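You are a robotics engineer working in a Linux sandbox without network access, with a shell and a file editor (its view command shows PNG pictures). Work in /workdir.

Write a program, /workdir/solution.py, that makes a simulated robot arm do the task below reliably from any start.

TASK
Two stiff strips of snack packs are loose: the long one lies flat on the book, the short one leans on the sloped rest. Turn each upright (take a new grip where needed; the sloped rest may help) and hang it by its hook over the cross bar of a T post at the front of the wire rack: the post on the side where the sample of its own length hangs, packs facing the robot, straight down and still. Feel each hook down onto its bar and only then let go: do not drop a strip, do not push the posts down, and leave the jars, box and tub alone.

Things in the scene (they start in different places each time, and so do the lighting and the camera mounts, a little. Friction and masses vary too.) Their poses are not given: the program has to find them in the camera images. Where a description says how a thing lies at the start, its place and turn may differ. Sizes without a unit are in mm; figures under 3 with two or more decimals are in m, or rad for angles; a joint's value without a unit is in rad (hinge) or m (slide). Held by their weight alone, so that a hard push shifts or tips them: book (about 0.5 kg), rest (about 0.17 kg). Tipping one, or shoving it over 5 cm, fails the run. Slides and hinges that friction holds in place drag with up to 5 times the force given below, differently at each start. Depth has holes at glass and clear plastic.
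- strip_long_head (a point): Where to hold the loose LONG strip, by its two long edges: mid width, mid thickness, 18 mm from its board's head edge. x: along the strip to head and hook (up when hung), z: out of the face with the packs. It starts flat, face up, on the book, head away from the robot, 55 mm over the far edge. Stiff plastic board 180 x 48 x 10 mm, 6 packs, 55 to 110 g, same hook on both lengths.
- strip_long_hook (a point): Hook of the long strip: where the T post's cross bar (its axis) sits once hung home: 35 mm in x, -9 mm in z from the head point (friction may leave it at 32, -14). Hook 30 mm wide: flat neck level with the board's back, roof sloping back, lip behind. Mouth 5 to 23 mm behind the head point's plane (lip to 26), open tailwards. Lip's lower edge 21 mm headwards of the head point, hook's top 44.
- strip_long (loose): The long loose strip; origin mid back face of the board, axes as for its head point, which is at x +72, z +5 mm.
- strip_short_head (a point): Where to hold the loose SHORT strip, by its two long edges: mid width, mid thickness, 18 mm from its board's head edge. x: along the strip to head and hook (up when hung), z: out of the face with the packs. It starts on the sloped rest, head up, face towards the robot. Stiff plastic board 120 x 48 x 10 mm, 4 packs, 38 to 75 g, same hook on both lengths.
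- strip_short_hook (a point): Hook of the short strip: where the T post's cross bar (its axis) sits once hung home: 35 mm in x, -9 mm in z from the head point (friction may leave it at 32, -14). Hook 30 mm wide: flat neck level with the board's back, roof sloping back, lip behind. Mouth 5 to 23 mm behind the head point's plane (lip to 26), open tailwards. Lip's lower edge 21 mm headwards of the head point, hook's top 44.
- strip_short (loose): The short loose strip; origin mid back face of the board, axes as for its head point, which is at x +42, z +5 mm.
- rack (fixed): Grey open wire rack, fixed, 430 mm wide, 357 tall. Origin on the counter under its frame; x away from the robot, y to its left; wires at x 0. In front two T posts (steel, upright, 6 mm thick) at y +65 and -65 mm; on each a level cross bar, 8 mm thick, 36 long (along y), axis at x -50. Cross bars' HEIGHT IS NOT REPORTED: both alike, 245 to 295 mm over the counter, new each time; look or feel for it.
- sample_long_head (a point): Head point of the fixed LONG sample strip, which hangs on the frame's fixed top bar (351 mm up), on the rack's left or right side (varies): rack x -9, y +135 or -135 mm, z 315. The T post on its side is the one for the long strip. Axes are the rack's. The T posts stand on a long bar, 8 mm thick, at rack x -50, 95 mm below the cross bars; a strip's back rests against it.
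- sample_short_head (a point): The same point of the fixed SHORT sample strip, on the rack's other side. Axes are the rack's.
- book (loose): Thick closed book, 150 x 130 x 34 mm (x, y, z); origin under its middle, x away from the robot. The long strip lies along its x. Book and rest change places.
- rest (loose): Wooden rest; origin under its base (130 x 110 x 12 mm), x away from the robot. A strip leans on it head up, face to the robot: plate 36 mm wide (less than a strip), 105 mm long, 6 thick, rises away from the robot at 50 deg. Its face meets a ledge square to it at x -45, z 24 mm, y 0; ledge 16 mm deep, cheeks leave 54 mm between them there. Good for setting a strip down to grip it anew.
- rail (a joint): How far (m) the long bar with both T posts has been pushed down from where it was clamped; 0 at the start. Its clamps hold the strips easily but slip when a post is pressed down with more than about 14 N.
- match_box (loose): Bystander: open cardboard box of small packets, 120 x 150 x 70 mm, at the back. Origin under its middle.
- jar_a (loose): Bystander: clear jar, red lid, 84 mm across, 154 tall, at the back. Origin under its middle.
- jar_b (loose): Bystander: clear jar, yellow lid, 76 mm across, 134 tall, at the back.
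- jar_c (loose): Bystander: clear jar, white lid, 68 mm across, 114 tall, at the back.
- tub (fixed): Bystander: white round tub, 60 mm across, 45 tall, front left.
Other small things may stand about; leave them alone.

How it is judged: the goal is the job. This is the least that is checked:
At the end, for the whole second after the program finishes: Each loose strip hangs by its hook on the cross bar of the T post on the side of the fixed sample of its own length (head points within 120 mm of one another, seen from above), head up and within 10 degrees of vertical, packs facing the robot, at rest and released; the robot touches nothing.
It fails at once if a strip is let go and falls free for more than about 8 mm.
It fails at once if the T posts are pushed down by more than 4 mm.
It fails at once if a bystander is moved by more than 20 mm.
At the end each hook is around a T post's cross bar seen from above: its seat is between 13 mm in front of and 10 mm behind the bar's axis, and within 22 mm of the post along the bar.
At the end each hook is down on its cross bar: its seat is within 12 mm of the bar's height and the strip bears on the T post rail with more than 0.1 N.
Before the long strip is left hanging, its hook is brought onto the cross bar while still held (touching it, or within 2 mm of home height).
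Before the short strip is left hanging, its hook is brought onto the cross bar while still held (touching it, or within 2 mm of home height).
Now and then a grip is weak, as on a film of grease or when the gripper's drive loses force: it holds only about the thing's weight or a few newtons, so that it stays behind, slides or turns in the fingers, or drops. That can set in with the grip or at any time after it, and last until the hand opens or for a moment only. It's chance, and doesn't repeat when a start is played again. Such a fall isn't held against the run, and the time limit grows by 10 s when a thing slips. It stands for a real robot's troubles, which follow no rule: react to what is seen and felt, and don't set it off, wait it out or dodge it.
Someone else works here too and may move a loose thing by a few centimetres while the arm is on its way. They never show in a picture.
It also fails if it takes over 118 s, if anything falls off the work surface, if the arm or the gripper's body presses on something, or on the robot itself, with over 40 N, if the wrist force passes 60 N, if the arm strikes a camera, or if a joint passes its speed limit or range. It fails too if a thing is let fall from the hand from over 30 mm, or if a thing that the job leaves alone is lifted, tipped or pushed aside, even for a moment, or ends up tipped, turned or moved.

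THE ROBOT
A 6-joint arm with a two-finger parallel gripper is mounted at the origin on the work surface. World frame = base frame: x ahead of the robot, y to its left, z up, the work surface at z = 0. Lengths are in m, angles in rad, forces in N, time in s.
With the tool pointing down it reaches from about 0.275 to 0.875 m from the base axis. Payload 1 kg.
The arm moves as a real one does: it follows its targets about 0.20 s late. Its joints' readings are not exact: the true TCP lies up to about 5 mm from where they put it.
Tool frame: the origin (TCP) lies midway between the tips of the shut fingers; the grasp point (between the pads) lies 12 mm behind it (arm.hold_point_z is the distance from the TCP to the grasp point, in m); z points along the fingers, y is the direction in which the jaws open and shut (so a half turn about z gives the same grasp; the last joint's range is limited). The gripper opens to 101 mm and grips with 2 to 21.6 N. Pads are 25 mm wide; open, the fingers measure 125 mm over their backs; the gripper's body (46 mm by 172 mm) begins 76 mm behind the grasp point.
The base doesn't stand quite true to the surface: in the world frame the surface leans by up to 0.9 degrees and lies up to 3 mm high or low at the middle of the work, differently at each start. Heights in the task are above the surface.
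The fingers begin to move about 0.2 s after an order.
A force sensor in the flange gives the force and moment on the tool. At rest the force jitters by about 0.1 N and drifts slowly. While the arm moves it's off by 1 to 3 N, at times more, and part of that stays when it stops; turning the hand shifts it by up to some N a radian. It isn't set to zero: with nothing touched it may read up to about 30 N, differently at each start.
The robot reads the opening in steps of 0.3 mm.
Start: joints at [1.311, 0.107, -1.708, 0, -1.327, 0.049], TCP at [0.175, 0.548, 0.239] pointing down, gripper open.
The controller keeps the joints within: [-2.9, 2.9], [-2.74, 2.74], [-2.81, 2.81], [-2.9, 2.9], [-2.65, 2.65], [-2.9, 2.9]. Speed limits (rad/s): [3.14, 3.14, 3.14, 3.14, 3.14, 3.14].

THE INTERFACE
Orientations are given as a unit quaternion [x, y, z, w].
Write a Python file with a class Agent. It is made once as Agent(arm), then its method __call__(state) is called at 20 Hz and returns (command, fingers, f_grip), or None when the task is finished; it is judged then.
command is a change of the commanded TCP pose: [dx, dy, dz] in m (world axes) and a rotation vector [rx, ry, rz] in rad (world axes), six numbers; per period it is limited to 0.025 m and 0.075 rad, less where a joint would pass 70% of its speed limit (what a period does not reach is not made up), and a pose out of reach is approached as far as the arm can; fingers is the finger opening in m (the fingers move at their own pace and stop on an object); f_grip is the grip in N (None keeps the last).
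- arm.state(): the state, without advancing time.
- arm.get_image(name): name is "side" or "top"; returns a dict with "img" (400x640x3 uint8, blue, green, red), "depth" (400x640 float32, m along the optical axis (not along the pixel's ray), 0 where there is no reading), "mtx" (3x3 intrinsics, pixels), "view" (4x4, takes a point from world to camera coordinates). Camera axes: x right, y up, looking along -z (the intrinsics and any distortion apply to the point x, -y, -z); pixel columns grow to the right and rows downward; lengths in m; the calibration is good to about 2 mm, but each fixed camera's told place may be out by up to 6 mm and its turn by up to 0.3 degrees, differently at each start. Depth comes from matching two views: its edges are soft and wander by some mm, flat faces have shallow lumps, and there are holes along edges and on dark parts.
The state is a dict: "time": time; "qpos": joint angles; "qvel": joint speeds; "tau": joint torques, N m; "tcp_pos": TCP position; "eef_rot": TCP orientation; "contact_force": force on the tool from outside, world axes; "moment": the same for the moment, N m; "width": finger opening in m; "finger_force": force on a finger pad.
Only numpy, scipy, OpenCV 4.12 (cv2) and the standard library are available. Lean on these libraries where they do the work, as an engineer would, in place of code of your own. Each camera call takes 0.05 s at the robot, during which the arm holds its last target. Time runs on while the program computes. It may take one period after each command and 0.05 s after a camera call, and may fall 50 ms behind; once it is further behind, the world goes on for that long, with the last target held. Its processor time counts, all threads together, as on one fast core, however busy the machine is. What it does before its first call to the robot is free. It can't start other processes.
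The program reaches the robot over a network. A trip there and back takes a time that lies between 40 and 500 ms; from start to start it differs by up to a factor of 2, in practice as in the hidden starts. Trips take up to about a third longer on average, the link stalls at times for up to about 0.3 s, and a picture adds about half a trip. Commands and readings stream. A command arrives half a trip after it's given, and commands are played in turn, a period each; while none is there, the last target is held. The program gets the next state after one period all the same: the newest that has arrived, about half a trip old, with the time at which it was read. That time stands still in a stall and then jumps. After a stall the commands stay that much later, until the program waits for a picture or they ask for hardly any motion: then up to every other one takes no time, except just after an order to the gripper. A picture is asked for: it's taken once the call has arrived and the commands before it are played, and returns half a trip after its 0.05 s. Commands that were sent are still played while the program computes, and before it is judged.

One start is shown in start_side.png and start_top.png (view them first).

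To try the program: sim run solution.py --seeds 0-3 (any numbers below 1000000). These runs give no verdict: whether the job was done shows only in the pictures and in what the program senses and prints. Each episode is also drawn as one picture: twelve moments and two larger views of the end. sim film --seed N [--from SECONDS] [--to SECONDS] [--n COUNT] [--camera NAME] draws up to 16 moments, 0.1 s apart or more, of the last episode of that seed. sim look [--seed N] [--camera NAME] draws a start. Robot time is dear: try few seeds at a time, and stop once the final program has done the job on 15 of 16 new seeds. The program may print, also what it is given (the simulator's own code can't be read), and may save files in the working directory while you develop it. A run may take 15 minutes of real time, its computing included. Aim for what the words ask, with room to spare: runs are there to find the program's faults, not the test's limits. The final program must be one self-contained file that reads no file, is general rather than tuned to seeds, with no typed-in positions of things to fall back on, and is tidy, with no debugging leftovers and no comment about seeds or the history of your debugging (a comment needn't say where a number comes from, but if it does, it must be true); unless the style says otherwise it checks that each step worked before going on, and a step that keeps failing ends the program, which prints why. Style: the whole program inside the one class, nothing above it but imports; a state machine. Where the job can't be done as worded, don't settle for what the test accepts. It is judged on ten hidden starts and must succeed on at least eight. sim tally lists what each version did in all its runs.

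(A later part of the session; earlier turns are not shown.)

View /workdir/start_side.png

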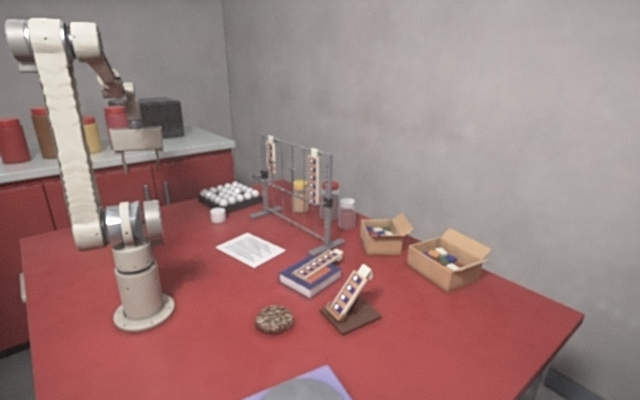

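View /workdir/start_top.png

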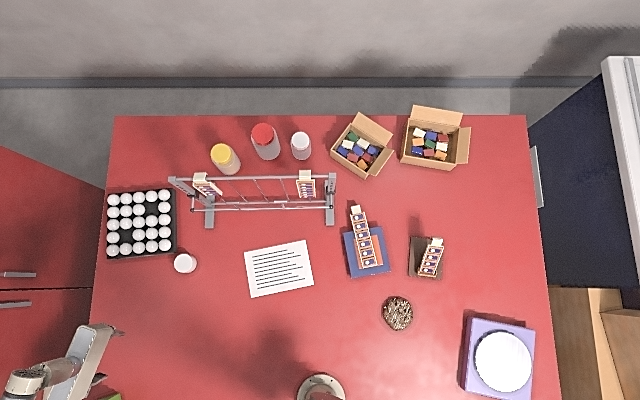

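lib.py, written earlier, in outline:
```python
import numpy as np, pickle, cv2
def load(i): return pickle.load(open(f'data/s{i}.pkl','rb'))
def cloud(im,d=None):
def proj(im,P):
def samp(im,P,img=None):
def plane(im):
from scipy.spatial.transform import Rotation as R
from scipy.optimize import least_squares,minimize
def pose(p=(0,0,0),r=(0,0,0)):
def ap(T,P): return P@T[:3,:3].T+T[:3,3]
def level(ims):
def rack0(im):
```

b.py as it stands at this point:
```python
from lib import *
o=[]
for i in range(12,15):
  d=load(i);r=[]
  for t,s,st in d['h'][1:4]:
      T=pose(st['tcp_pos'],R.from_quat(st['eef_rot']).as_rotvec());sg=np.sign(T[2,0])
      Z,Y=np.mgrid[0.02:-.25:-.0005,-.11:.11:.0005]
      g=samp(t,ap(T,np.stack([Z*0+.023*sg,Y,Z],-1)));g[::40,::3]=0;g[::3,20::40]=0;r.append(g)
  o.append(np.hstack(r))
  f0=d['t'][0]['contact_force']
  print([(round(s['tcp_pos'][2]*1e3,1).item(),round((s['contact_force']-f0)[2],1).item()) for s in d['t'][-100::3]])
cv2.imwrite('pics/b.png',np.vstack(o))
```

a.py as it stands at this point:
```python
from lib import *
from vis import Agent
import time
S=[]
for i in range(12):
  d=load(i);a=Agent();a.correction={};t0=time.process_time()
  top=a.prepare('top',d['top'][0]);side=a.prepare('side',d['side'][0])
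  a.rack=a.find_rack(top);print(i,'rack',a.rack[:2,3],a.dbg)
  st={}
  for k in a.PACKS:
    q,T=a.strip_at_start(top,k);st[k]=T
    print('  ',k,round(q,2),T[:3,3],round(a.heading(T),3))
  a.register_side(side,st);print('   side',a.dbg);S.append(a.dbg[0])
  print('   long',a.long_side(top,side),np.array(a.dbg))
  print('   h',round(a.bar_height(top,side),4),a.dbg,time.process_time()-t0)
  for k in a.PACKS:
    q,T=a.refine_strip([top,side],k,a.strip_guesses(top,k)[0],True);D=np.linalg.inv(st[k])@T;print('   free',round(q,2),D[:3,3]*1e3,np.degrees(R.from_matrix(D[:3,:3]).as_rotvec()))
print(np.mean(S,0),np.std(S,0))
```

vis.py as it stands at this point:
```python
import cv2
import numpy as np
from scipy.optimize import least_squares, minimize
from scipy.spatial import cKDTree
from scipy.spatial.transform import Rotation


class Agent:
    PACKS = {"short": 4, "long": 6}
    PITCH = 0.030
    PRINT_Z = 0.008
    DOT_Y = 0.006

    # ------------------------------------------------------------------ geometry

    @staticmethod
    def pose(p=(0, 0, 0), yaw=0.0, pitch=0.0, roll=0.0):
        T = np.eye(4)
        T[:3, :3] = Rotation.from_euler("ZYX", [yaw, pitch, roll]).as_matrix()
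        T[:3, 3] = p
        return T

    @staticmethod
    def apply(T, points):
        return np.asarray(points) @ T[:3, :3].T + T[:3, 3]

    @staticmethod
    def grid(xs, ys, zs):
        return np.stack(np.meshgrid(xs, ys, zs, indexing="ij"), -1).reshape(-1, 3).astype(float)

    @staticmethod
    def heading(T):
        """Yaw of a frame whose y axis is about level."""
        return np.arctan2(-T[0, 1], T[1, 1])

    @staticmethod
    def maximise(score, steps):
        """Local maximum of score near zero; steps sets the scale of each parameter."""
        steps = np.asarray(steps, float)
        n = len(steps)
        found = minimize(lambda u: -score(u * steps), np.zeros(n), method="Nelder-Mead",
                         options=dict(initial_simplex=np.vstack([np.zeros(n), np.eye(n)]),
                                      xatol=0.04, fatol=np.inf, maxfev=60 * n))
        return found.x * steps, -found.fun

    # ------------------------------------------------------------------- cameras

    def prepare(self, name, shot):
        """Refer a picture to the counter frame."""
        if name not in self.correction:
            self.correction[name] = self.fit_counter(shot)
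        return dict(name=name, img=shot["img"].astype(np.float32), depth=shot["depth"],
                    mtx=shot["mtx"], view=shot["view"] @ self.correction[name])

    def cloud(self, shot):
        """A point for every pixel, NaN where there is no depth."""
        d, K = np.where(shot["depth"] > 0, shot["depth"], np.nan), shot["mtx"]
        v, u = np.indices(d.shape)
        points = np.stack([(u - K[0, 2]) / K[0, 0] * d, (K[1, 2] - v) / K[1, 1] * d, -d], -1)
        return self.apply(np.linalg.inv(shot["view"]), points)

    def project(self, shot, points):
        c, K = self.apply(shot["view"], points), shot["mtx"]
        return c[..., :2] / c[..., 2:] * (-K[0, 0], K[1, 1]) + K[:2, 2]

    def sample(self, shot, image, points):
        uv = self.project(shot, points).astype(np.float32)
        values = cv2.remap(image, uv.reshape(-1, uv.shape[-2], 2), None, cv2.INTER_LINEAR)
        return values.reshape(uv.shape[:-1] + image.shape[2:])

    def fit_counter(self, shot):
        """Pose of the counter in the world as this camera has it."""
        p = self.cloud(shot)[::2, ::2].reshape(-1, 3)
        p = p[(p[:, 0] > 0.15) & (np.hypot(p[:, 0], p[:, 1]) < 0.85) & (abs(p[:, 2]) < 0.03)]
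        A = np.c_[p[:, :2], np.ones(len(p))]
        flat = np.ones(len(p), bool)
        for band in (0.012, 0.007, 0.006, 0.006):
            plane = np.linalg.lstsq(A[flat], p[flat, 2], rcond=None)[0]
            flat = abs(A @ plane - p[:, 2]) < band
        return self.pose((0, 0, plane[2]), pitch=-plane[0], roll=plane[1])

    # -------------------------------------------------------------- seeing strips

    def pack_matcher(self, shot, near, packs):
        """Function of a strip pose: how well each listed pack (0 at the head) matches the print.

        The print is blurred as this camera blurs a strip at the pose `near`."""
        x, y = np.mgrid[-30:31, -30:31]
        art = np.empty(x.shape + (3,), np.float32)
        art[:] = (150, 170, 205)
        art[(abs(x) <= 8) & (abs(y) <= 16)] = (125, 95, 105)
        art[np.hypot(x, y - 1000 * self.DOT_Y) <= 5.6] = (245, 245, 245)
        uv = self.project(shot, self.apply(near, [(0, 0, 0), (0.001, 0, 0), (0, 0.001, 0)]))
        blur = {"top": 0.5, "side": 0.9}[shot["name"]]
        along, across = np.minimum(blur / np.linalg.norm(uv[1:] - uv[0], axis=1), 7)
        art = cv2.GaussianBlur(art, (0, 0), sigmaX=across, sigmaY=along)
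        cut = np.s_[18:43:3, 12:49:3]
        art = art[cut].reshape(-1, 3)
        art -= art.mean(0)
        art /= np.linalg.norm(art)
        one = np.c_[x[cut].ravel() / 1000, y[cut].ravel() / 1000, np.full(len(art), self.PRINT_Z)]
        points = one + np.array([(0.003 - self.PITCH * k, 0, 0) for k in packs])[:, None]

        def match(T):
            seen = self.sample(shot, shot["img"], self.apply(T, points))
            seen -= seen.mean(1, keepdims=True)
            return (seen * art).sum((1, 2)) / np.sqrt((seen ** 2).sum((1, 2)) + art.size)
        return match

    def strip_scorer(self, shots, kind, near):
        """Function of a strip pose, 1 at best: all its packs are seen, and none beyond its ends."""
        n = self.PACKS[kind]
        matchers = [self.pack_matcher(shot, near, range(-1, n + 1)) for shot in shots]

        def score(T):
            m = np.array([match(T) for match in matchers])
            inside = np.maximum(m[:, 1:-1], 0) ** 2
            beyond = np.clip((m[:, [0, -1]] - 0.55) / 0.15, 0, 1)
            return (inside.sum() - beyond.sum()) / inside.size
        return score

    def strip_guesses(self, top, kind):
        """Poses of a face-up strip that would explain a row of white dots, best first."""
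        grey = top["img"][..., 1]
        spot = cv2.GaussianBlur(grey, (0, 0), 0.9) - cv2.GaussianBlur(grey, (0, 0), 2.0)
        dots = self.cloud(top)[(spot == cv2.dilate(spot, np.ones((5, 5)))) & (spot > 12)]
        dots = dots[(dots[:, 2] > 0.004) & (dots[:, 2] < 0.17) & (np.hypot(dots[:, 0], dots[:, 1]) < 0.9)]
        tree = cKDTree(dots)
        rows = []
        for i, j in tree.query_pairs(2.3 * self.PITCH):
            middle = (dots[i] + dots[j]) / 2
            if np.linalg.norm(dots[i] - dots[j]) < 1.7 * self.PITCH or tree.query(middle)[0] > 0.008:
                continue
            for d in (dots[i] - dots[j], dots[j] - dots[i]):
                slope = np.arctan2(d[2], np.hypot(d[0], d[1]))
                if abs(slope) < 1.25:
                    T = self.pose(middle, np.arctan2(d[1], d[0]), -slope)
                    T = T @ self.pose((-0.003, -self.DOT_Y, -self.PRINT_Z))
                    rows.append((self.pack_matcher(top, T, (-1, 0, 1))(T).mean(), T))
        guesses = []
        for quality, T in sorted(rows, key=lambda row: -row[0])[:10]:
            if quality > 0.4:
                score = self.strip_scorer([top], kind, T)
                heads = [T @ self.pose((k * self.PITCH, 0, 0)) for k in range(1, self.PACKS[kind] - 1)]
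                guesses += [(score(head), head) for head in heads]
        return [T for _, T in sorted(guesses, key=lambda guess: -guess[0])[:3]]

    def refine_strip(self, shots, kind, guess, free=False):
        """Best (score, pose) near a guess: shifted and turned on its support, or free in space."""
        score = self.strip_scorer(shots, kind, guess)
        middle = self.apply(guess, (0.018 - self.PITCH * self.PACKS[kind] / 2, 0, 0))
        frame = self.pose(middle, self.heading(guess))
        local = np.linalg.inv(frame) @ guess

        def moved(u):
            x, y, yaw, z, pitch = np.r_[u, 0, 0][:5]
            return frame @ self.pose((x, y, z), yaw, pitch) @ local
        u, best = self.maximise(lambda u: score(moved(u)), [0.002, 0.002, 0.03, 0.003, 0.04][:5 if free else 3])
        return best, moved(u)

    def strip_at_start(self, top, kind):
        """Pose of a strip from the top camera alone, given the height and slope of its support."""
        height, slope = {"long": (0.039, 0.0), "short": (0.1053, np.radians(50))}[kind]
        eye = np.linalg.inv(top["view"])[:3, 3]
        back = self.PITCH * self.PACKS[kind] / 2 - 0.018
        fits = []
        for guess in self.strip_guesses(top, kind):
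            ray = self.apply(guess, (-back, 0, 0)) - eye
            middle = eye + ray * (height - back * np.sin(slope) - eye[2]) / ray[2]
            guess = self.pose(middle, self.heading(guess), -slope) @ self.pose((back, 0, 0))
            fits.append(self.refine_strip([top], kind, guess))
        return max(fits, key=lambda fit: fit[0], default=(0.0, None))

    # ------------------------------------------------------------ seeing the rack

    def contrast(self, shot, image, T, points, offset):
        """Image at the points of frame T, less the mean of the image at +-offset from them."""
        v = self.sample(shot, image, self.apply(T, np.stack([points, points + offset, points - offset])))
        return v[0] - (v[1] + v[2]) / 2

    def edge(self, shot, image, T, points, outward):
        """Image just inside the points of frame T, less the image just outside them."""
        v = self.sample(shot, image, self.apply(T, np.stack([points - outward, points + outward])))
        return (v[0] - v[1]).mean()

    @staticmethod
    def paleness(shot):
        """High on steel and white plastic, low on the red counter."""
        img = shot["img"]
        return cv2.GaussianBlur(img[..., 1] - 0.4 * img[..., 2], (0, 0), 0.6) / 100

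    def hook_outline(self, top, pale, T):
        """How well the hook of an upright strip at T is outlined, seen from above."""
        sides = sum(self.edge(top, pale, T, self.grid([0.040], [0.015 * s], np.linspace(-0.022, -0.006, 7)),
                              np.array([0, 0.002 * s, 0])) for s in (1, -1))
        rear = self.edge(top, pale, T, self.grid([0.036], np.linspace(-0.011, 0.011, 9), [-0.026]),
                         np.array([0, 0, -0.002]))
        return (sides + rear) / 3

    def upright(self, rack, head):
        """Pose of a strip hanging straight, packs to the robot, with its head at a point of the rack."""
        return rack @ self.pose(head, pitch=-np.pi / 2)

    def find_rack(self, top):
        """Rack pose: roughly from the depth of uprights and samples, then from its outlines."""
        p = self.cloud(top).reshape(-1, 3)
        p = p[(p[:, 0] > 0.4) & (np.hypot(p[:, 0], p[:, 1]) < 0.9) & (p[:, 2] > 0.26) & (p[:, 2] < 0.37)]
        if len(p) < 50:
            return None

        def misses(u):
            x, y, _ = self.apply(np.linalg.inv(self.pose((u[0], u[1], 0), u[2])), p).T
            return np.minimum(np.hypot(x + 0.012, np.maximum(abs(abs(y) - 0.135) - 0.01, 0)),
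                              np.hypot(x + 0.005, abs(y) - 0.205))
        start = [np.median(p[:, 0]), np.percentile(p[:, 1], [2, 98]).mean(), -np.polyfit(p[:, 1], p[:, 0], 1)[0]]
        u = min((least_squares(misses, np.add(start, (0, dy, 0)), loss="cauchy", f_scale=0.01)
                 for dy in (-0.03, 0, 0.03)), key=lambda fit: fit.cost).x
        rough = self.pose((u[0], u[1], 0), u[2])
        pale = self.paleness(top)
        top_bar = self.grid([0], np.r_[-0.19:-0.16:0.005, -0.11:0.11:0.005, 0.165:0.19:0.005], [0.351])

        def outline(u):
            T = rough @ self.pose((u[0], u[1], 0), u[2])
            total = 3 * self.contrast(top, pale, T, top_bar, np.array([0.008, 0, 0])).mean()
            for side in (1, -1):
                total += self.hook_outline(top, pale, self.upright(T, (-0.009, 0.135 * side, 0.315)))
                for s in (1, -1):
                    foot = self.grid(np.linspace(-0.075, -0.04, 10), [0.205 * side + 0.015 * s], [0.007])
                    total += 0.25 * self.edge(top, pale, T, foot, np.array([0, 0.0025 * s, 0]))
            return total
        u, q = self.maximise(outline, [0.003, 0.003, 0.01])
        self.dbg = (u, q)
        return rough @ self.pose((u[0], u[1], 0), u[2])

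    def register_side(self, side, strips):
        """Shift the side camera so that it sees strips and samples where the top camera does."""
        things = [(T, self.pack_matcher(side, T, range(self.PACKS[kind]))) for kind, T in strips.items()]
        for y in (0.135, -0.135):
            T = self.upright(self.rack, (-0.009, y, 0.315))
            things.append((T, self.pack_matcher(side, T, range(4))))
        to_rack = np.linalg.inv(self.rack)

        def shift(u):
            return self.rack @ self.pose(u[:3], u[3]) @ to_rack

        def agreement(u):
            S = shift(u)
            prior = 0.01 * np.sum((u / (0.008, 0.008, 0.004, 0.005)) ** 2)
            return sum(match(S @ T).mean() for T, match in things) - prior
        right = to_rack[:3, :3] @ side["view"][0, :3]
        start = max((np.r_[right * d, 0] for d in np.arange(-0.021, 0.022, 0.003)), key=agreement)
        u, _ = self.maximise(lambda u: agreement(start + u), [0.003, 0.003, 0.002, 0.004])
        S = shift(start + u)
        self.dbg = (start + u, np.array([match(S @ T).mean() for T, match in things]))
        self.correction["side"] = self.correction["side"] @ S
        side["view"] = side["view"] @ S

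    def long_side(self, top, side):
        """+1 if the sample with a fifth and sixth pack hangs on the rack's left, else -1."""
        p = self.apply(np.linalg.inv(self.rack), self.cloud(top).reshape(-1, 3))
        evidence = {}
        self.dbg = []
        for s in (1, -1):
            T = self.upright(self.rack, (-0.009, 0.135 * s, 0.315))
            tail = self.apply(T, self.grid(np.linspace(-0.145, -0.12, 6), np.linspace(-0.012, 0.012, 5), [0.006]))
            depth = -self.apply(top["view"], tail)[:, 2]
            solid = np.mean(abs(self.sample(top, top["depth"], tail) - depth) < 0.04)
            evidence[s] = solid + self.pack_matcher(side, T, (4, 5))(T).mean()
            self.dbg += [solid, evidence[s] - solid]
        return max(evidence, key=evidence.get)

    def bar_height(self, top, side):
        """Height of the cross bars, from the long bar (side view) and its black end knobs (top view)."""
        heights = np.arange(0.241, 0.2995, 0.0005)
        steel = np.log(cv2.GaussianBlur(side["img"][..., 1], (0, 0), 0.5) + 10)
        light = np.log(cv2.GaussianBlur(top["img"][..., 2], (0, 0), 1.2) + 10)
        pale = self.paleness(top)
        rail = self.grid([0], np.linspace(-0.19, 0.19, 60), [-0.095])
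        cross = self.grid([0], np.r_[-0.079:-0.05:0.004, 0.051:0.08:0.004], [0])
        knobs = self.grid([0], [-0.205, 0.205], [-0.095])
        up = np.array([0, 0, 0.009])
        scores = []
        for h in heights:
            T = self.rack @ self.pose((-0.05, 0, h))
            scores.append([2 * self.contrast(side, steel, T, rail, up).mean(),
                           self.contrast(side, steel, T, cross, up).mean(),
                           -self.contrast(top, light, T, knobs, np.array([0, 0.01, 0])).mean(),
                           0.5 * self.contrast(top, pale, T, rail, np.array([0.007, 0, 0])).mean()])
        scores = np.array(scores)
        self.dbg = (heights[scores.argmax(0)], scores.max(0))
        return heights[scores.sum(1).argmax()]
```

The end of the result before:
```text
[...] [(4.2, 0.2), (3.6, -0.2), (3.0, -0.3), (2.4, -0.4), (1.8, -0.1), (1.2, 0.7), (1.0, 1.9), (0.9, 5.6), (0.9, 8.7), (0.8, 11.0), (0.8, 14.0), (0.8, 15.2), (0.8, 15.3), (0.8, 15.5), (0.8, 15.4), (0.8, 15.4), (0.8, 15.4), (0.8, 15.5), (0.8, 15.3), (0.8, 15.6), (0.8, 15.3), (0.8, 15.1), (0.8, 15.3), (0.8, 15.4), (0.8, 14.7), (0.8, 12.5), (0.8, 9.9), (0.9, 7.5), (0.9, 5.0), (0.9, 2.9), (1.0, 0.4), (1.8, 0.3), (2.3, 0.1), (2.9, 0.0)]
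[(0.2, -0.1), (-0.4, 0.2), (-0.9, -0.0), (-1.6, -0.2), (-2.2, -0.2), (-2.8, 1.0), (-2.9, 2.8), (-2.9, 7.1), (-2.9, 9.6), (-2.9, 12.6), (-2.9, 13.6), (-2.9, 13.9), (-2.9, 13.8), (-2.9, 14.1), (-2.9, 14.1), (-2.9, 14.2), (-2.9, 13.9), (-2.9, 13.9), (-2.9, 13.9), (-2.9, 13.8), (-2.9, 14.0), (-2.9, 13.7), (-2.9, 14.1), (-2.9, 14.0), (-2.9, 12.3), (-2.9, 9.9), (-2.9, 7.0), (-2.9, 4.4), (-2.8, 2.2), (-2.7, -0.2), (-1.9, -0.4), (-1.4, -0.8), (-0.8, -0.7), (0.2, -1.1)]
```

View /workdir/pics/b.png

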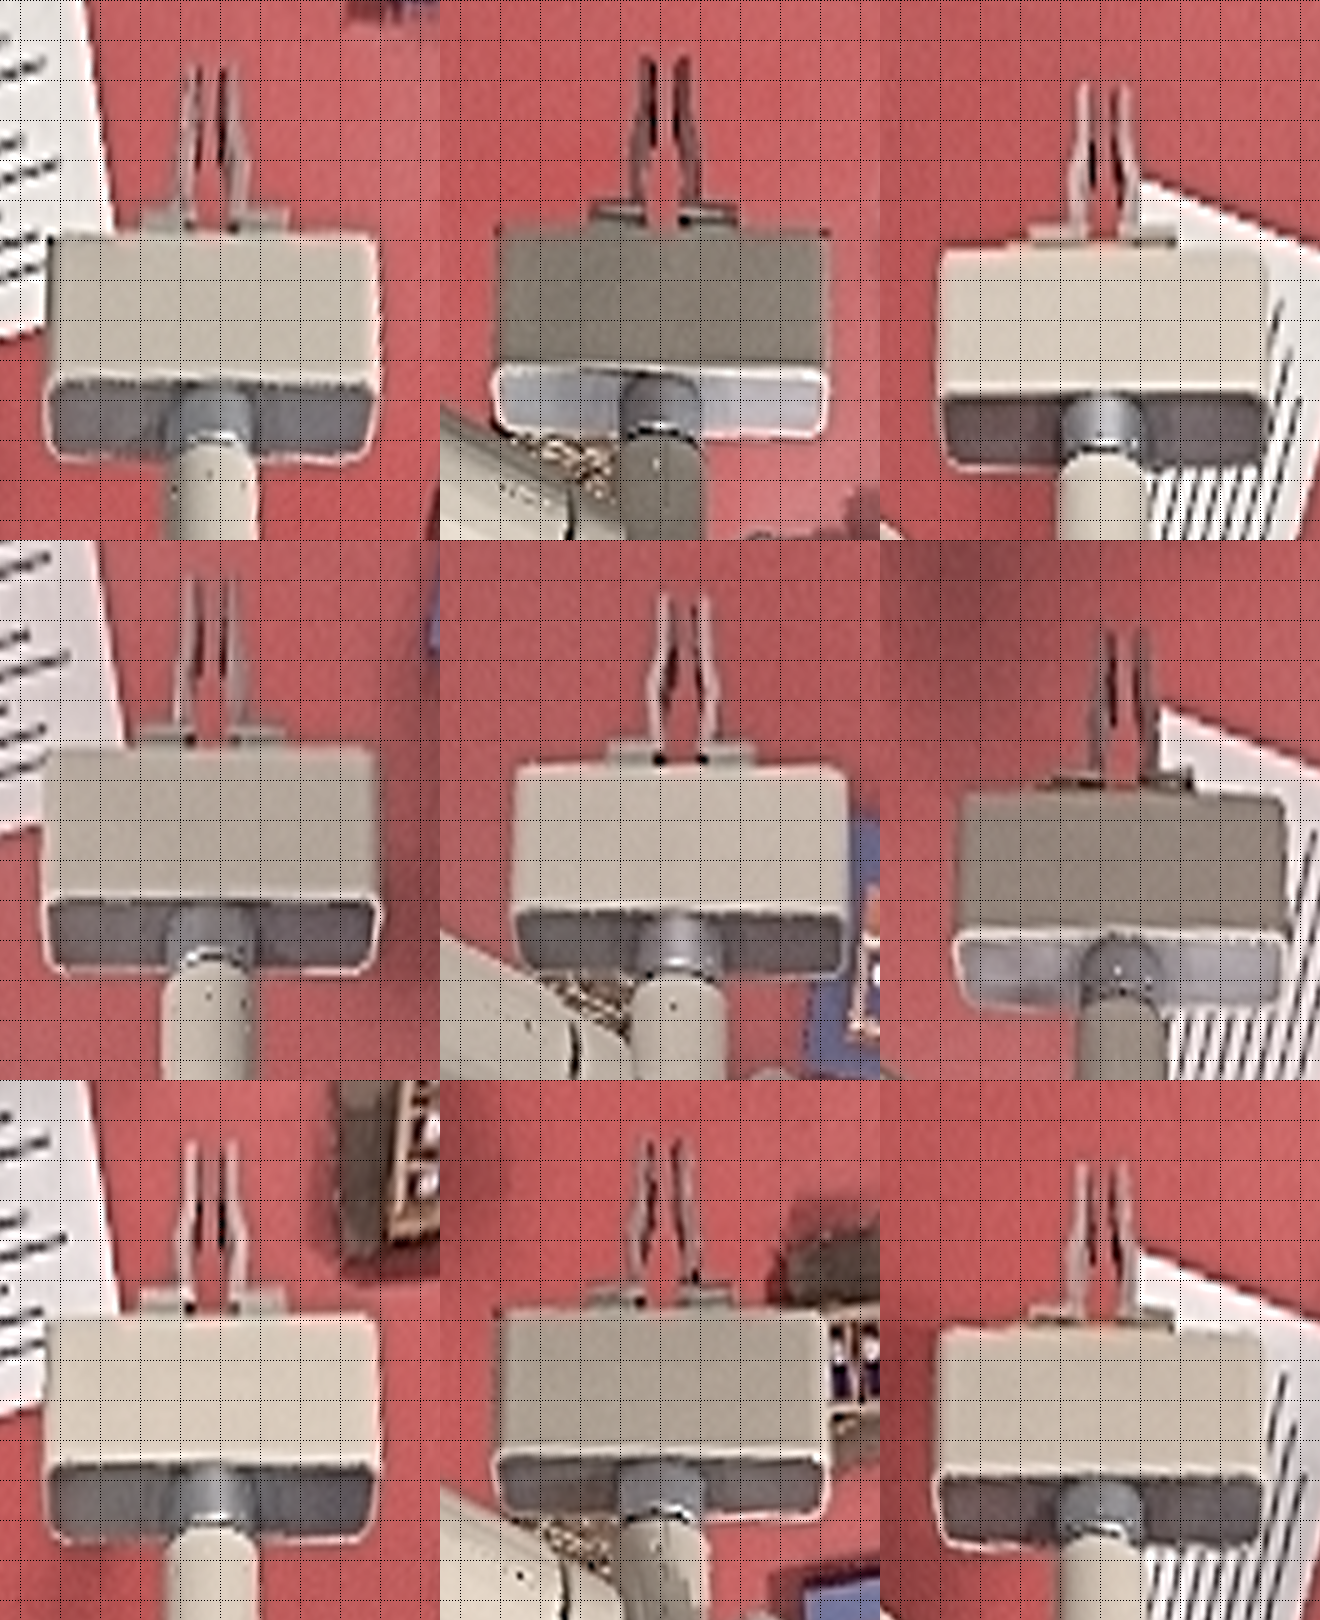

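```bash
cd /workdir; python3 - <<'E'
s=open('vis.py').read()
s=s.replace("""            beyond = np.clip((m[:, [0, -1]] - 0.55) / 0.15, 0, 1)
            return (inside.sum() - beyond.sum()) / inside.size""","""            beyond = np.clip((m[:, [0, -1]].max() - 0.62) / 0.15, 0, 1)
            return inside.mean() * (1 - 0.8 * beyond)""")
s=s.replace("[:10]:\n            if quality > 0.4","[:14]:\n            if quality > 0.3").replace("tree.query(middle)[0] > 0.008","tree.query(middle)[0] > 0.009")
a=s.index("    def long_side");b=s.index("    def bar_height")
s=s[:a]+'''    def long_side(self, top, side):
        """+1 if the sample with a fifth and sixth pack hangs on the rack's left, else -1."""
        img = top["img"]
        redness = (img[..., 2] - img[..., 1]) / (img[..., 2] + 10)
        evidence = {}
        self.dbg = []
        for s in (1, -1):
            T = self.upright(self.rack, (-0.009, 0.135 * s, 0.315))
            across = np.linspace(-0.014, 0.014, 7)
            upper, lower = (np.median(self.sample(top, redness, self.apply(T, self.grid(xs, across, [0.007]))))
                            for xs in (np.linspace(-0.075, -0.02, 10), np.linspace(-0.150, -0.120, 10)))
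            evidence[s] = self.pack_matcher(side, T, (4, 5))(T).mean() - 4 * (lower - upper)
            self.dbg += [upper, lower, evidence[s]]
        return max(evidence, key=evidence.get)

'''+s[b:]
s+='''
    # ------------------------------------------------------------ seeing the hand
    HX, HF, HR, HW = 0.021, -0.100, -0.170, 0.0825

    def hand_offset(self, top, T):
        """Where the hand's body is seen, less where the tool pose T puts it; None if it is not seen."""
        up = np.sign(T[2, 0])
        img = cv2.GaussianBlur(top["img"], (0, 0), 0.6)
        wings = np.r_[-0.072:-0.042:0.004, 0.044:0.074:0.004]
        edges = [(self.grid([0.018 * up], [self.HW * s], np.linspace(-0.16, -0.108, 14)), np.array([0, 0.002, 0]))
                 for s in (1, -1)]
        edges.append((self.grid([self.HX * up], self.FRONT, [self.HF]), np.array([0, 0, 0.003])))
        rim = self.grid([self.HX * up], wings, [self.HR])
        face = self.grid([self.HX * up], np.linspace(-0.065, 0.065, 40), np.linspace(-0.152, -0.118, 8))
        eye = np.linalg.inv(top["view"])[:3, 3]

        def outline(shift):
            S = self.pose(shift) @ T
            total = self.contrast(top, img, S, rim, np.array([0, 0, 0.007])).mean()
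            for points, outward in edges:
                v = self.sample(top, img, self.apply(S, np.stack([points - outward, points + outward])))
                total += np.linalg.norm((v[0] - v[1]).mean(0))
            return total
        shift = max(self.grid(np.r_[-0.018:0.019:0.003], np.r_[-0.018:0.019:0.003], [0]), key=outline)
        for _ in range(2):
            u, quality = self.maximise(lambda u: outline(shift + np.r_[u, 0]), [0.0015, 0.0015])
            shift = shift + np.r_[u, 0]
            points = self.apply(T, face) + shift
            stretch = np.median(self.sample(top, top["depth"], points) / -self.apply(top["view"], points)[:, 2])
            shift = shift + (points.mean(0) - eye) * (stretch - 1)
        self.dbg = quality
        return shift if quality > 60 and np.linalg.norm(shift) < 0.03 else None
'''
open('vis.py','w').write(s)
E
cat > b.py <<'E'
from lib import *
from vis import Agent
for i in range(8,15):
  d=load(i);a=Agent();a.correction={};a.prepare('top',d['top'][0]);a.prepare('side',d['side'][0]);C=a.correction['top']
  a.FRONT=np.r_[-0.072:-0.042:0.004, 0.044:0.074:0.004] if i>11 else np.r_[-.02:.021:.003]
  for t,s,st in d['h'][1:4]:
      T=np.linalg.inv(C)@pose(st['tcp_pos'],R.from_quat(st['eef_rot']).as_rotvec())
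      print(i,a.hand_offset(a.prepare('top',t),T)*1e3,a.dbg)
  if 't' in d: print('  touch',-ap(np.linalg.inv(C),d['t'][-82]['tcp_pos'])[2]*1e3)
E
python3 b.py; sed -i 's/range(12)/range(15)/' a.py;  OMP_NUM_THREADS=1 python3 a.py | grep -E "short|long -?1|free"
```

```text
8 [ 3.3205 -4.6167  7.023 ] 311.159912109375
8 [ 2.8774 -5.3147  7.5709] 188.0097198486328
9 [11.6344  1.2735  4.3704] 224.99032592773438
   short 0.77 [ 0.4965 -0.1374  0.1053] 0.106
   long -1 [ 0.1685  0.4227 -0.8071  0.2193  0.2741  0.2002]
   free 0.48 [ -27.7408 -168.7356  -83.2371] [-3.4963 56.0129 -8.6825]
   free 0.7 [ 0.1548  0.1353 -0.5129] [-0.0003  0.17    0.2246]
   short 0.71 [ 0.4559 -0.3794  0.1053] 0.083
   long 1 [ 0.1926  0.1986  0.2719  0.2527  0.4688 -0.8462]
   free 0.62 [  37.3956  173.7436 -150.6755] [-2.5466 52.4555 -5.7885]
   free 0.68 [-0.0332  0.1192 -0.9844] [-0.0001  0.0941  0.1292]
   short 0.73 [ 0.4691 -0.1934  0.1053] -0.051
   long -1 [0.2342 0.2089 0.0484 0.238  0.2306 0.4656]
   free 0.62 [ -16.5344 -224.4083  -86.5241] [-4.1178 53.0679 -9.5174]
   free 0.7 [-0.036  -0.0154  0.0821] [ 0.      0.0933 -0.0538]
   short 0.67 [ 0.4608 -0.4247  0.1053] 0.003
   long -1 [0.2659 0.2628 0.0469 0.3228 0.4128 0.0927]
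   free 0.64 [0.7044 0.7976 0.7145] [0.4452 0.1136 0.3743]
   free 0.45 [-0.0375 -0.2325 -1.5225] [ 0.0005  0.5825 -0.0942]
   short 0.17 [ 0.5572 -0.1266  0.1053] 0.099
   long 1 [ 0.1665  0.2044 -0.1102  0.2468  0.3934 -0.5068]
   free 0.57 [-58.4683  -4.8822 -30.7396] [-2.0857 46.7756 -4.1651]
   free 0.63 [-0.0492  0.3498 -1.4788] [-0.0008  0.4516  0.213 ]
   short 0.76 [ 0.4999 -0.136   0.1053] 0.041
   long -1 [ 0.2064  0.4323 -0.8065  0.2398  0.2942  0.4883]
   free 0.64 [ -36.3858 -282.3577  -59.2211] [-1.5974 49.4281 -3.3827]
   free 0.72 [ 0.0858 -0.0266 -0.2074] [-0.0001  0.0984  0.0645]
   short 0.65 [ 0.5426 -0.1374  0.1053] 0.199
   long -1 [ 0.134   0.289  -0.7014  0.1854  0.2344  0.3445]
   free 0.68 [ -61.3264 -225.9249  -33.1381] [-2.351  53.1157 -5.4278]
   free 0.73 [ 0.1005  0.1492 -0.6833] [-0.0004  0.323   0.1389]
   short 0.69 [ 0.5683 -0.1741  0.1053] -0.171
   long 1 [ 0.2451  0.3272 -0.0653  0.2803  0.3999 -0.3581]
   free 0.63 [-0.0787 -0.0815  0.1074] [-0.1565 -0.0637 -0.1312]
   free 0.5 [ 0.1229 -0.1804 -1.3703] [ 0.      0.6269 -0.0002]
   short 0.7 [ 0.4895 -0.1997  0.1053] -0.227
   long -1 [ 0.1604  0.4279 -0.8563  0.235   0.294   0.4999]
   free 0.68 [-0.1818  0.1265  0.1779] [-0.2327 -0.053  -0.1951]
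   free 0.69 [-0.0871  0.1282 -0.5977] [-0.0003  0.1829  0.1571]
   short 0.71 [ 0.5036 -0.4045  0.1053] -0.015
   long -1 [ 0.2428  0.379  -0.383   0.2575  0.343  -0.0134]
   free 0.62 [-10.913  256.4969 -92.0187] [ 1.3503 50.      2.8966]
   free 0.68 [-0.1342  0.1501 -1.4031] [-0.0005  0.3602  0.1575]
   short 0.73 [ 0.5584 -0.1483  0.1053] 0.016
   long 1 [ 0.1718  0.2114  0.0347  0.2399  0.365  -0.5051]
   free 0.64 [-0.4923  0.2529 -0.304 ] [0.0148 0.4199 0.0125]
   free 0.73 [ 0.0314  0.0957 -0.1814] [-0.      0.0014  0.1188]
   short 0.64 [ 0.4465 -0.371   0.1053] -0.198
   long 1 [ 0.1452  0.1435  0.2734  0.2172  0.33   -0.7817]
   free 0.67 [0.3013 0.2638 0.6578] [ 0.0622 -0.2662  0.0519]
   free 0.69 [-0.0475  0.2399 -1.6053] [-0.0008  0.4843  0.1781]
   short 0.68 [ 0.4683 -0.3672  0.1053] -0.197
   long 1 [ 0.2071  0.2735 -0.242   0.3032  0.3834 -0.4498]
   free 0.55 [   5.4336  211.9983 -112.0571] [ 7.29   50.8866 16.0999]
   free 0.61 [ 0.0036 -0.2556 -0.7204] [ 0.0001  0.3062 -0.0376]
   short 0.72 [ 0.5695 -0.399   0.1053] -0.017
   long 1 [ 0.2653  0.2324  0.4434  0.2908  0.4061 -0.5066]
   free 0.58 [-44.6256 145.7808 -52.5193] [ -4.7542  50.6471 -10.3863]
   free 0.67 [ 0.0145  0.1197 -1.136 ] [-0.0001  0.279   0.0602]
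   short 0.61 [ 0.4843 -0.1424  0.1053] 0.145
   long 1 [0.3681 0.3949 0.4035 0.3307 0.3921 0.0187]
   free 0.57 [ -39.3066 -189.9455  -55.6905] [-3.2278 49.2505 -6.816 ]
   free 0.62 [-0.0223 -0.1492 -0.9737] [ 0.0001  0.3831 -0.0328]
Traceback (most recent call last):
  File "/workdir/b.py", line 8, in <module>
    print(i,a.hand_offset(a.prepare('top',t),T)*1e3,a.dbg)
            ~~~~~~~~~~~~~~~~~~~~~~~~~~~~~~~~~~~^~~~
TypeError: unsupported operand type(s) for *: 'NoneType' and 'float'
```

```bash
cd /workdir; sed -i 's/print(i,a.hand_offset(a.prepare(.top.,t),T)\*1e3,a.dbg)/print(i,a.hand_offset(a.prepare("top",t),T),a.dbg)/' b.py; python3 b.py
cat > c.py <<'E'
from lib import *
from vis import Agent
o=[]
for i in range(15):
  d=load(i);a=Agent();a.correction={}
  top=a.prepare('top',d['top'][0]);side=a.prepare('side',d['side'][0])
  a.rack=a.find_rack(top);a.register_side(side,{'long':a.strip_at_start(top,'long')[1]})
  r=[];g=[]
  for s in(1,-1):
    T=a.upright(a.rack,(-.009,.135*s,.315));f=[]
    for sh in(top,side):
      tail=a.apply(T,a.grid(np.linspace(-.15,-.115,10),np.linspace(-.015,.015,7),[.006]));dd=-a.apply(sh['view'],tail)[:,2]
      uv=a.project(sh,tail).round().astype(int);v=sh['depth'][uv[:,1],uv[:,0]]
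      f+=[np.mean(abs(v-dd)<.04),np.mean(v-dd>.08),a.pack_matcher(sh,T,(4,5))(T).mean()]
      X,Y=np.mgrid[.05:-.19:-.001,.035:-.035:-.001];g.append(a.sample(sh,sh['img'],a.apply(T,np.stack([X,Y,X*0+.007],-1))))
    r.append(f)
  print(i,np.round(r[0],2),np.round(r[1],2));o.append(np.hstack(g+[np.zeros((240,20,3))]))
cv2.imwrite('pics/a.png',np.vstack([np.hstack(o[5*r:5*r+5]) for r in range(3)]).astype('u1'))
E
python3 c.py
```

View /workdir/pics/a.png

```text
8 [ 0.0033 -0.0046  0.007 ] 311.159912109375
8 [ 0.0029 -0.0053  0.0076] 188.0097198486328
9 [0.0116 0.0013 0.0044] 224.99032592773438
9 None 172.40191650390625
10 [ 0.0052  0.0022 -0.0035] 210.62265014648438
10 [ 0.0063  0.0076 -0.0025] 109.94711303710938
11 [-0.0016 -0.0004  0.0052] 284.0174560546875
11 [-0.0001  0.003   0.0079] 174.50820922851562
12 [ 0.0049  0.0042 -0.0085] 186.43275451660156
12 [-0.0015  0.0029 -0.0074] 117.65847778320312
12 [-0.0005  0.0013 -0.0079] 229.68663024902344
  touch -7.498785032475833
13 [0.0114 0.0068 0.006 ] 141.56460571289062
13 [ 0.0112  0.0065 -0.001 ] 324.9256286621094
13 [0.0114 0.0028 0.0053] 236.12356567382812
  touch 3.9511752393357207
14 [0.003  0.0022 0.0022] 258.2631530761719
14 [ 0.0034  0.0055 -0.0002] 333.311767578125
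14 [ 0.0014  0.0011 -0.0013] 182.4431915283203
  touch 3.6976169097912606
0 [0.   0.41 0.3  0.   0.16 0.2 ] [0.36 0.06 0.1  1.   0.   0.43]
1 [0.13 0.19 0.02 0.63 0.   0.29] [ 0.    0.9  -0.05  0.04  0.07  0.02]
2 [ 0.    0.03 -0.19  0.    0.   -0.07] [0.   0.   0.48 0.46 0.   0.43]
3 [ 0.    0.5   0.03  0.    0.17 -0.01] [0.2  0.   0.57 0.74 0.   0.47]
4 [0.47 0.   0.1  0.49 0.   0.06] [ 0.    0.9  -0.29  0.01  0.    0.09]
5 [0.   0.8  0.22 0.   0.   0.1 ] [0.3  0.06 0.17 0.76 0.   0.72]
6 [ 0.    0.29 -0.06  0.    0.7  -0.08] [0.16 0.09 0.43 0.53 0.01 0.57]
7 [0.33 0.01 0.28 0.56 0.   0.26] [0.   0.73 0.2  0.   0.   0.12]
8 [ 0.    0.57 -0.02  0.    0.06  0.22] [0.36 0.01 0.17 1.   0.   0.74]
9 [0.   0.63 0.16 0.   0.   0.18] [0.29 0.   0.13 0.96 0.   0.34]
10 [ 0.54  0.01 -0.06  0.47  0.    0.2 ] [ 0.    0.91 -0.12  0.    0.   -0.02]
11 [ 0.47  0.01 -0.02  0.74  0.    0.26] [ 0.    0.1  -0.1   0.    0.   -0.33]
12 [0.29 0.   0.1  0.51 0.   0.01] [ 0.    0.66 -0.07  0.    0.   -0.13]
13 [0.89 0.   0.14 0.46 0.   0.33] [ 0.    0.76 -0.19  0.    0.14 -0.04]
14 [0.57 0.   0.19 0.73 0.   0.51] [0.   1.   0.21 0.04 0.   0.26]
```

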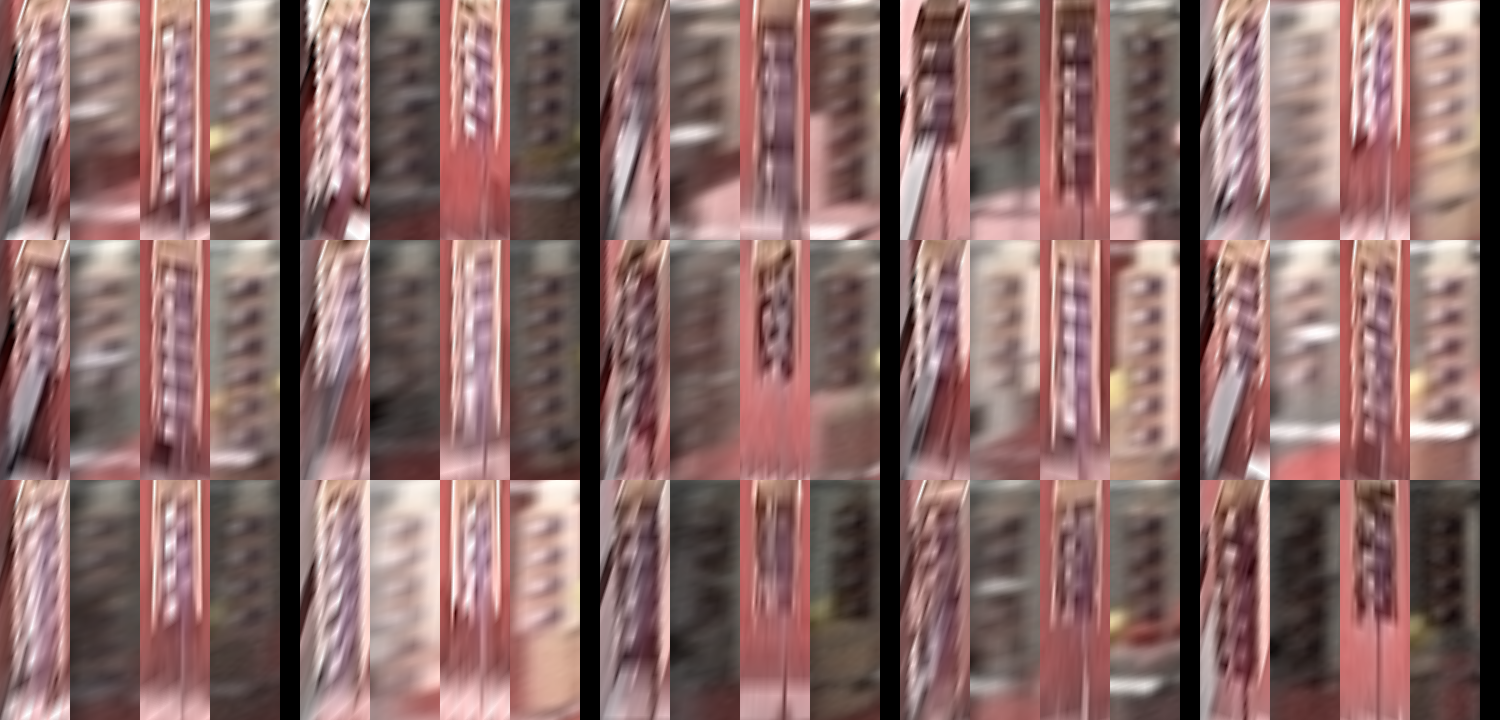

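```bash
cd /workdir; python3 - <<'E'
s=open('vis.py').read()
a=s.index("    def long_side");b=s.index("    def bar_height")
s=s[:a]+'''    def long_side(self, shots):
        """+1 if the sample with a fifth and sixth pack hangs on the rack's left, else -1."""
        evidence = {1: 0.0, -1: 0.0}
        tail = self.grid(np.linspace(-0.15, -0.115, 10), np.linspace(-0.015, 0.015, 7), [0.006])
        for s in evidence:
            points = self.apply(self.upright(self.rack, (-0.009, 0.135 * s, 0.315)), tail)
            for shot in shots:
                beyond = self.depth_beyond(shot, points)
                evidence[s] += np.mean(abs(beyond) < 0.04) - np.mean(beyond > 0.08)
        return max(evidence, key=evidence.get)

'''+s[b:]
s=s.replace('''    def fit_counter''','''    def depth_beyond(self, shot, points):
        """How far behind each point the camera sees a surface; NaN where it has no depth."""
        uv = self.project(shot, points).astype(np.float32)
        depth = cv2.remap(shot["depth"], uv[None], None, cv2.INTER_NEAREST)[0]
        return np.where(depth > 0, depth, np.nan) + self.apply(shot["view"], points)[:, 2]

    def fit_counter''')
a=s.index("    def strip_scorer");b=s.index("    # ------------------------------------------------------------ seeing the rack")
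s=s[:a]+'''    def print_scorer(self, shots, near, packs):
        """Function of a strip pose, 0 to 1: how well the listed packs are seen in the pictures."""
        matchers = [self.pack_matcher(shot, near, packs) for shot in shots]
        return lambda T: np.mean(np.maximum([match(T) for match in matchers], 0) ** 2)

    def refine_strip(self, shots, guess, packs):
        """Best (score, pose) near a guess. Height and slope are free only with both cameras."""
        score = self.print_scorer(shots, guess, packs)
        frame = self.pose(self.apply(guess, (-self.PITCH * np.mean(packs), 0, 0)), self.heading(guess))
        local = np.linalg.inv(frame) @ guess

        def moved(u):
            x, y, yaw, z, pitch = np.r_[u, 0, 0][:5]
            return frame @ self.pose((x, y, z), yaw, pitch) @ local
        steps = [0.002, 0.002, 0.03] + [0.003, 0.04] * (len(shots) - 1)
        u, best = self.maximise(lambda u: score(moved(u)), steps)
        return best, moved(u)

    def dot_rows(self, top):
        """Poses of packs that have a white dot like their own on either side, best first."""
        grey = top["img"][..., 1]
        spot = cv2.GaussianBlur(grey, (0, 0), 0.9) - cv2.GaussianBlur(grey, (0, 0), 2.0)
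        dots = self.cloud(top)[(spot == cv2.dilate(spot, np.ones((5, 5)))) & (spot > 8)]
        dots = dots[(dots[:, 2] > 0.006) & (dots[:, 2] < 0.17) & (np.hypot(dots[:, 0], dots[:, 1]) < 0.85)]
        tree = cKDTree(dots)
        ends = dots[tree.query_pairs(2.3 * self.PITCH, output_type="ndarray")]
        middles, spans = ends.mean(1), ends[:, 0] - ends[:, 1]
        lengths = np.linalg.norm(spans, axis=1)
        in_row = (lengths > 1.6 * self.PITCH) & (tree.query(middles)[0] < 0.008) & (abs(spans[:, 2]) < 0.94 * lengths)
        match = self.pack_matcher(top, np.eye(4), (-1, 0, 1))
        to_pack = self.pose((-0.003, -self.DOT_Y, -self.PRINT_Z))
        rows = []
        for middle, span in zip(middles[in_row], spans[in_row]):
            for x, y, z in (span, -span):
                T = self.pose(middle, np.arctan2(y, x), -np.arctan2(z, np.hypot(x, y))) @ to_pack
                rows.append((match(T).mean(), T))
        self.dbg=len(rows)
        return [T for quality, T in sorted(rows, key=lambda row: -row[0])[:12] if quality > 0.4]

    def find_strips(self, top):
        """Poses of the loose strips that lie face up, told apart by counting their packs."""
        strips = {}
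        for row in self.dot_rows(top):
            places = [self.apply(np.linalg.inv(T), row[:3, 3]) for T in strips.values()]
            if any(-0.17 < x < 0.03 and abs(y) < 0.03 for x, y, _ in places):
                continue
            _, row = self.refine_strip([top], row, (-1, 0, 1))
            seen = self.pack_matcher(top, row, range(-6, 7))(row) > 0.55
            ahead, behind = np.argmin(seen[5::-1]), np.argmin(seen[7:])
            for kind, n in self.PACKS.items():
                if seen[6] and ahead + 1 + behind == n and kind not in strips:
                    strips[kind] = self.refine_strip([top], row @ self.pose((ahead * self.PITCH, 0, 0)), range(n))[1]
        return strips

    def on_support(self, top, kind, guess):
        """A strip's pose as seen from above, given the height and slope of the book or the rest."""
        height, slope = {"long": (0.039, 0.0), "short": (0.1053, np.radians(50))}[kind]
        eye = np.linalg.inv(top["view"])[:3, 3]
        back = self.PITCH * self.PACKS[kind] / 2 - 0.018
        ray = self.apply(guess, (-back, 0, 0)) - eye
        middle = eye + ray * (height - back * np.sin(slope) - eye[2]) / ray[2]
        guess = self.pose(middle, self.heading(guess), -slope) @ self.pose((back, 0, 0))
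        return self.refine_strip([top], guess, range(self.PACKS[kind]))

'''+s[b:]
a=s.index("    # ------------------------------------------------------------ seeing the hand")
s=s[:a]+'''    # ------------------------------------------------------------ seeing the hand
    HX, HF = 0.021, -0.098

    def hand_offset(self, top, T):
        """Where the hand's body is seen, less where the tool pose T puts it; None if it is not seen."""
        img = cv2.GaussianBlur(top["img"], (0, 0), 0.7)
        grey = np.clip(img[..., 1] / (img[..., 2] + 1), 0, 0.95)
        x = np.sign(T[2, 0]) * self.HX
        edges = [(self.grid([0.8 * x], [0.0825 * s], np.linspace(-0.165, -0.108, 16)), np.array([0, 0.003 * s, 0]))
                 for s in (1, -1)]
        edges.append((self.grid([x], self.FRONT, [self.HF]), np.array([0, 0, 0.004])))
        face = self.grid([x], np.linspace(-0.068, 0.068, 40), np.linspace(-0.155, -0.115, 10))
        eye = np.linalg.inv(top["view"])[:3, 3]

        def outline(shift):
            S = self.pose(shift) @ T
            return np.mean([self.edge(top, grey, S, points, outward) for points, outward in edges])
        shift = max(self.grid(np.r_[-0.02:0.021:0.004], np.r_[-0.02:0.021:0.004], [0]), key=outline)
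        u, quality = self.maximise(lambda u: outline(shift + np.r_[u, 0]), [0.002, 0.002])
        shift = shift + np.r_[u, 0]
        points = self.apply(T, face) + shift
        stretch = np.nanmedian(self.depth_beyond(top, points) / -self.apply(top["view"], points)[:, 2])
        shift = shift + (points.mean(0) - eye) * stretch
        self.dbg = quality
        return shift if quality > 0.05 and np.linalg.norm(shift) < 0.03 else None
'''
open('vis.py','w').write(s)
E
python3 b.py
cat > a.py <<'E'
from lib import *
from vis import Agent
import time,sys
S=[];Q=[];Z=[]
Agent.PRINT_Z=float(sys.argv[1]);Agent.DOT_Y=float(sys.argv[2]);v=len(sys.argv)>3;o=[]
for i in range(15):
  d=load(i);a=Agent();a.correction={};t0=time.process_time()
  top=a.prepare('top',d['top'][0]);side=a.prepare('side',d['side'][0])
  a.rack=a.find_rack(top);t1=time.process_time()
  g=a.find_strips(top);st={};t2=time.process_time()
  if v:print(i,list(g),a.dbg,round(t2-t1,2))
  for k in g: q,st[k]=a.on_support(top,k,g[k])
  a.register_side(side,st);S.append(a.dbg[0])
  for k in g:
    q,T=a.refine_strip([top,side],g[k],range(a.PACKS[k]));D=np.linalg.inv(st[k])@T;Q.append(q)
    if v:print('   ',k,round(q,2),(D[:3,3]*1e3).round(1),np.degrees(R.from_matrix(D[:3,:3]).as_rotvec()).round(1))
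  if 'long' in st:
    X,Y=np.mgrid[.06:-.18:-.0005,.035:-.0351:-.0005];o.append(a.sample(top,top['img'],a.apply(st['long'],np.stack([X,Y,X*0+.005],-1))))
print(sys.argv[1:],np.mean(S,0),np.std(S,0),np.mean(Q),len(Q))
if v:
  M=np.mean(o,0)[...,1];print(np.c_[Y[0]*1e3,M[100:160].mean(0),M[40:70].mean(0)][::2].round().astype(int).T);print(np.c_[X[:,0]*1e3,M[:,60:80].mean(1)][np.r_[20:50:2,430:460:2]].round().astype(int).T)
E
export OMP_NUM_THREADS=1; python3 a.py .008 .006 v; for p in ".006 .006" ".010 .006" ".008 .005" ".008 .007"; do python3 a.py $p & done; wait
```

```text
8 [-0.0045 -0.0071  0.0158] 0.09740213304758072
8 [ 0.0028 -0.0056  0.007 ] 0.15629637241363525
9 [-0.0097  0.0069  0.0268] 0.08923263102769852
9 [0.0108 0.0039 0.0039] 0.13997678458690643
10 [-0.0138  0.0063  0.017 ] 0.08180936425924301
10 [ 0.0027  0.0023 -0.0011] 0.12960168719291687
11 None 0.08189690858125687
11 [-0.0039 -0.0027  0.0096] 0.1276443898677826
12 [ 0.0027  0.0013 -0.0058] 0.15889723598957062
12 [ 0.0016  0.0021 -0.0068] 0.18225006759166718
12 [-0.0003  0.0021 -0.007 ] 0.13361942768096924
  touch -7.498785032475833
13 [0.0115 0.0046 0.0056] 0.12830105423927307
13 [ 0.0101  0.0061 -0.0002] 0.16529816389083862
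13 [ 0.0129 -0.0138 -0.0148] 0.07572221755981445
  touch 3.9511752393357207
14 [0.0034 0.0025 0.0017] 0.15144814550876617
14 [0.0035 0.005  0.0008] 0.18628986179828644
14 [-0.0018  0.0022  0.0002] 0.12725840508937836
  touch 3.6976169097912606
0 ['long', 'short'] 402 0.21
    long 0.7 [ 0.2 -0.  -0.5] [-0.   0.2  0.1]
    short 0.69 [-0.3  0.3  0.2] [ 0.2 -0.3  0.2]
1 ['long', 'short'] 354 0.18
    long 0.67 [ 0.1  0.  -1.4] [-0.   0.2  0. ]
    short 0.69 [0.5 0.3 0.6] [ 0.3 -0.3  0.2]
2 ['long', 'short'] 424 0.18
    long 0.7 [-0.   0.1  0.1] [-0.   0.1  0. ]
    short 0.68 [-0.2  0.  -0.2] [-0.2  0.5 -0.1]
3 ['long', 'short'] 460 0.18
    long 0.45 [-0.  -0.1 -1.5] [ 0.   0.6 -0.1]
    short 0.64 [0.5 0.4 0.4] [0.1 0.3 0.1]
4 ['long', 'short'] 352 0.18
    long 0.64 [ 0.   0.3 -1.2] [-0.   0.1  0.2]
    short 0.7 [0.3 0.5 0.7] [ 0.1 -0.1  0.1]
5 ['long'] 310 0.15
    long 0.72 [-0.2 -0.3 -0. ] [-0.   0.2  0.1]
6 ['long', 'short'] 382 0.13
    long 0.73 [-0.   0.2 -0.8] [-0.   0.4  0.2]
    short 0.63 [-0.3  0.3  0.5] [-0.3 -0.6 -0.2]
7 ['long', 'short'] 470 0.18
    long 0.5 [-0.  -0.2 -1.4] [ 0.   0.7 -0. ]
    short 0.63 [-0.  -0.   0.2] [-0.1 -0.  -0.1]
8 ['long', 'short'] 408 0.14
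    long 0.69 [-0.1 -0.  -0.2] [ 0.  -0.   0.1]
    short 0.68 [-0.   0.1  0.3] [-0.1 -0.3 -0.1]
9 ['long', 'short'] 330 0.1
    long 0.68 [-0.1  0.3 -1.3] [-0.   0.3  0.2]
    short 0.7 [0.6 0.4 0.9] [ 0.4 -0.6  0.3]
10 ['long', 'short'] 244 0.13
    long 0.73 [-0.1  0.2 -0.3] [-0.   0.1  0.2]
    short 0.64 [-0.4  0.4 -0.3] [0.  0.5 0. ]
11 ['long', 'short'] 430 0.12
    long 0.69 [-0.2  0.3 -1.7] [-0.   0.6  0.2]
    short 0.67 [0.4 0.  0.6] [-0.2 -0.4 -0.2]
12 ['long', 'short'] 386 0.11
    long 0.61 [ 0.2 -0.1 -0.7] [-0.   0.2  0.1]
    short 0.68 [0.5 0.3 0.3] [0.2 0.2 0.1]
13 ['long', 'short'] 250 0.13
    long 0.67 [-0.  -0.1 -1.2] [ 0.   0.2 -0. ]
    short 0.71 [0.4 0.3 0.6] [ 0.1 -0.2  0.1]
14 ['long', 'short'] 324 0.07
    long 0.62 [-0.1 -0.  -0.8] [-0.   0.4  0. ]
    short 0.6 [ 0.  -0.1 -0.1] [-0.2  0.1 -0.1]
['.008', '.006', 'v'] [-0.0021 -0.0051  0.0014 -0.0036] [0.0054 0.006  0.0035 0.005 ] 0.6602588018466686 29
[[ 35  34  33  32  31  30  29  28  27  26  25  24  23  22  21  20  19  18  17  16  15  14  13  12  11  10   9   8   7   6   5   4   3   2   1   0  -1  -2  -3
   -4  -5  -6  -7  -8  -9 -10 -11 -12 -13 -14 -15 -16 -17 -18 -19 -20 -21 -22 -23 -24 -25 -26 -27 -28 -29 -30 -31 -32 -33 -34 -35]
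 [ 85  83  81  79  75  71  68  72  88 114 151 189 219 231 221 200 179 162 149 136 124 118 120 130 146 162 175 183 188 190 190 188 185 179 170 157 144 133 127
  125 126 128 130 130 130 129 129 128 127 127 128 135 145 155 162 173 190 210 215 197 160 115  85  70  69  73  78  80  82  83  84]
 [ 95  94  94  93  93  92  90  88  85  82  80  79  81  85  93 104 119 141 169 198 224 239 244 244 241 239 237 236 235 234 234 234 233 233 233 233 233 233 234
  234 235 236 238 240 242 245 244 237 218 180 133  91  68  64  67  73  77  80  82  84  85  86  86  87  88  88  89  90  91  92  93]]
[[  50   49   48   47   46   45   44   43   42   41   40   39   38   37   36 -155 -156 -157 -158 -159 -160 -161 -162 -163 -164 -165 -166 -167 -168 -169]
 [  79   77   77   81   90  111  141  176  209  230  241  244  242  239  236  139  161  178  187  188  182  164  140  114   95   88   88   94   99  103]]
['.008', '.005'] [-0.0025 -0.0052  0.0016 -0.0032] [0.0053 0.006  0.0035 0.005 ] 0.6456071271978575 29
['.010', '.006'] [-0.0025 -0.0083  0.0021 -0.0069] [0.0053 0.0064 0.0039 0.0059] 0.6437777876853943 29
['.006', '.006'] [-0.0017 -0.0017  0.0006  0.    ] [0.0053 0.0058 0.0033 0.0047] 0.6638484350566206 29
['.008', '.007'] [-0.0017 -0.005   0.0012 -0.0038] [0.0053 0.0062 0.0035 0.0052] 0.6577532856628813 29
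```

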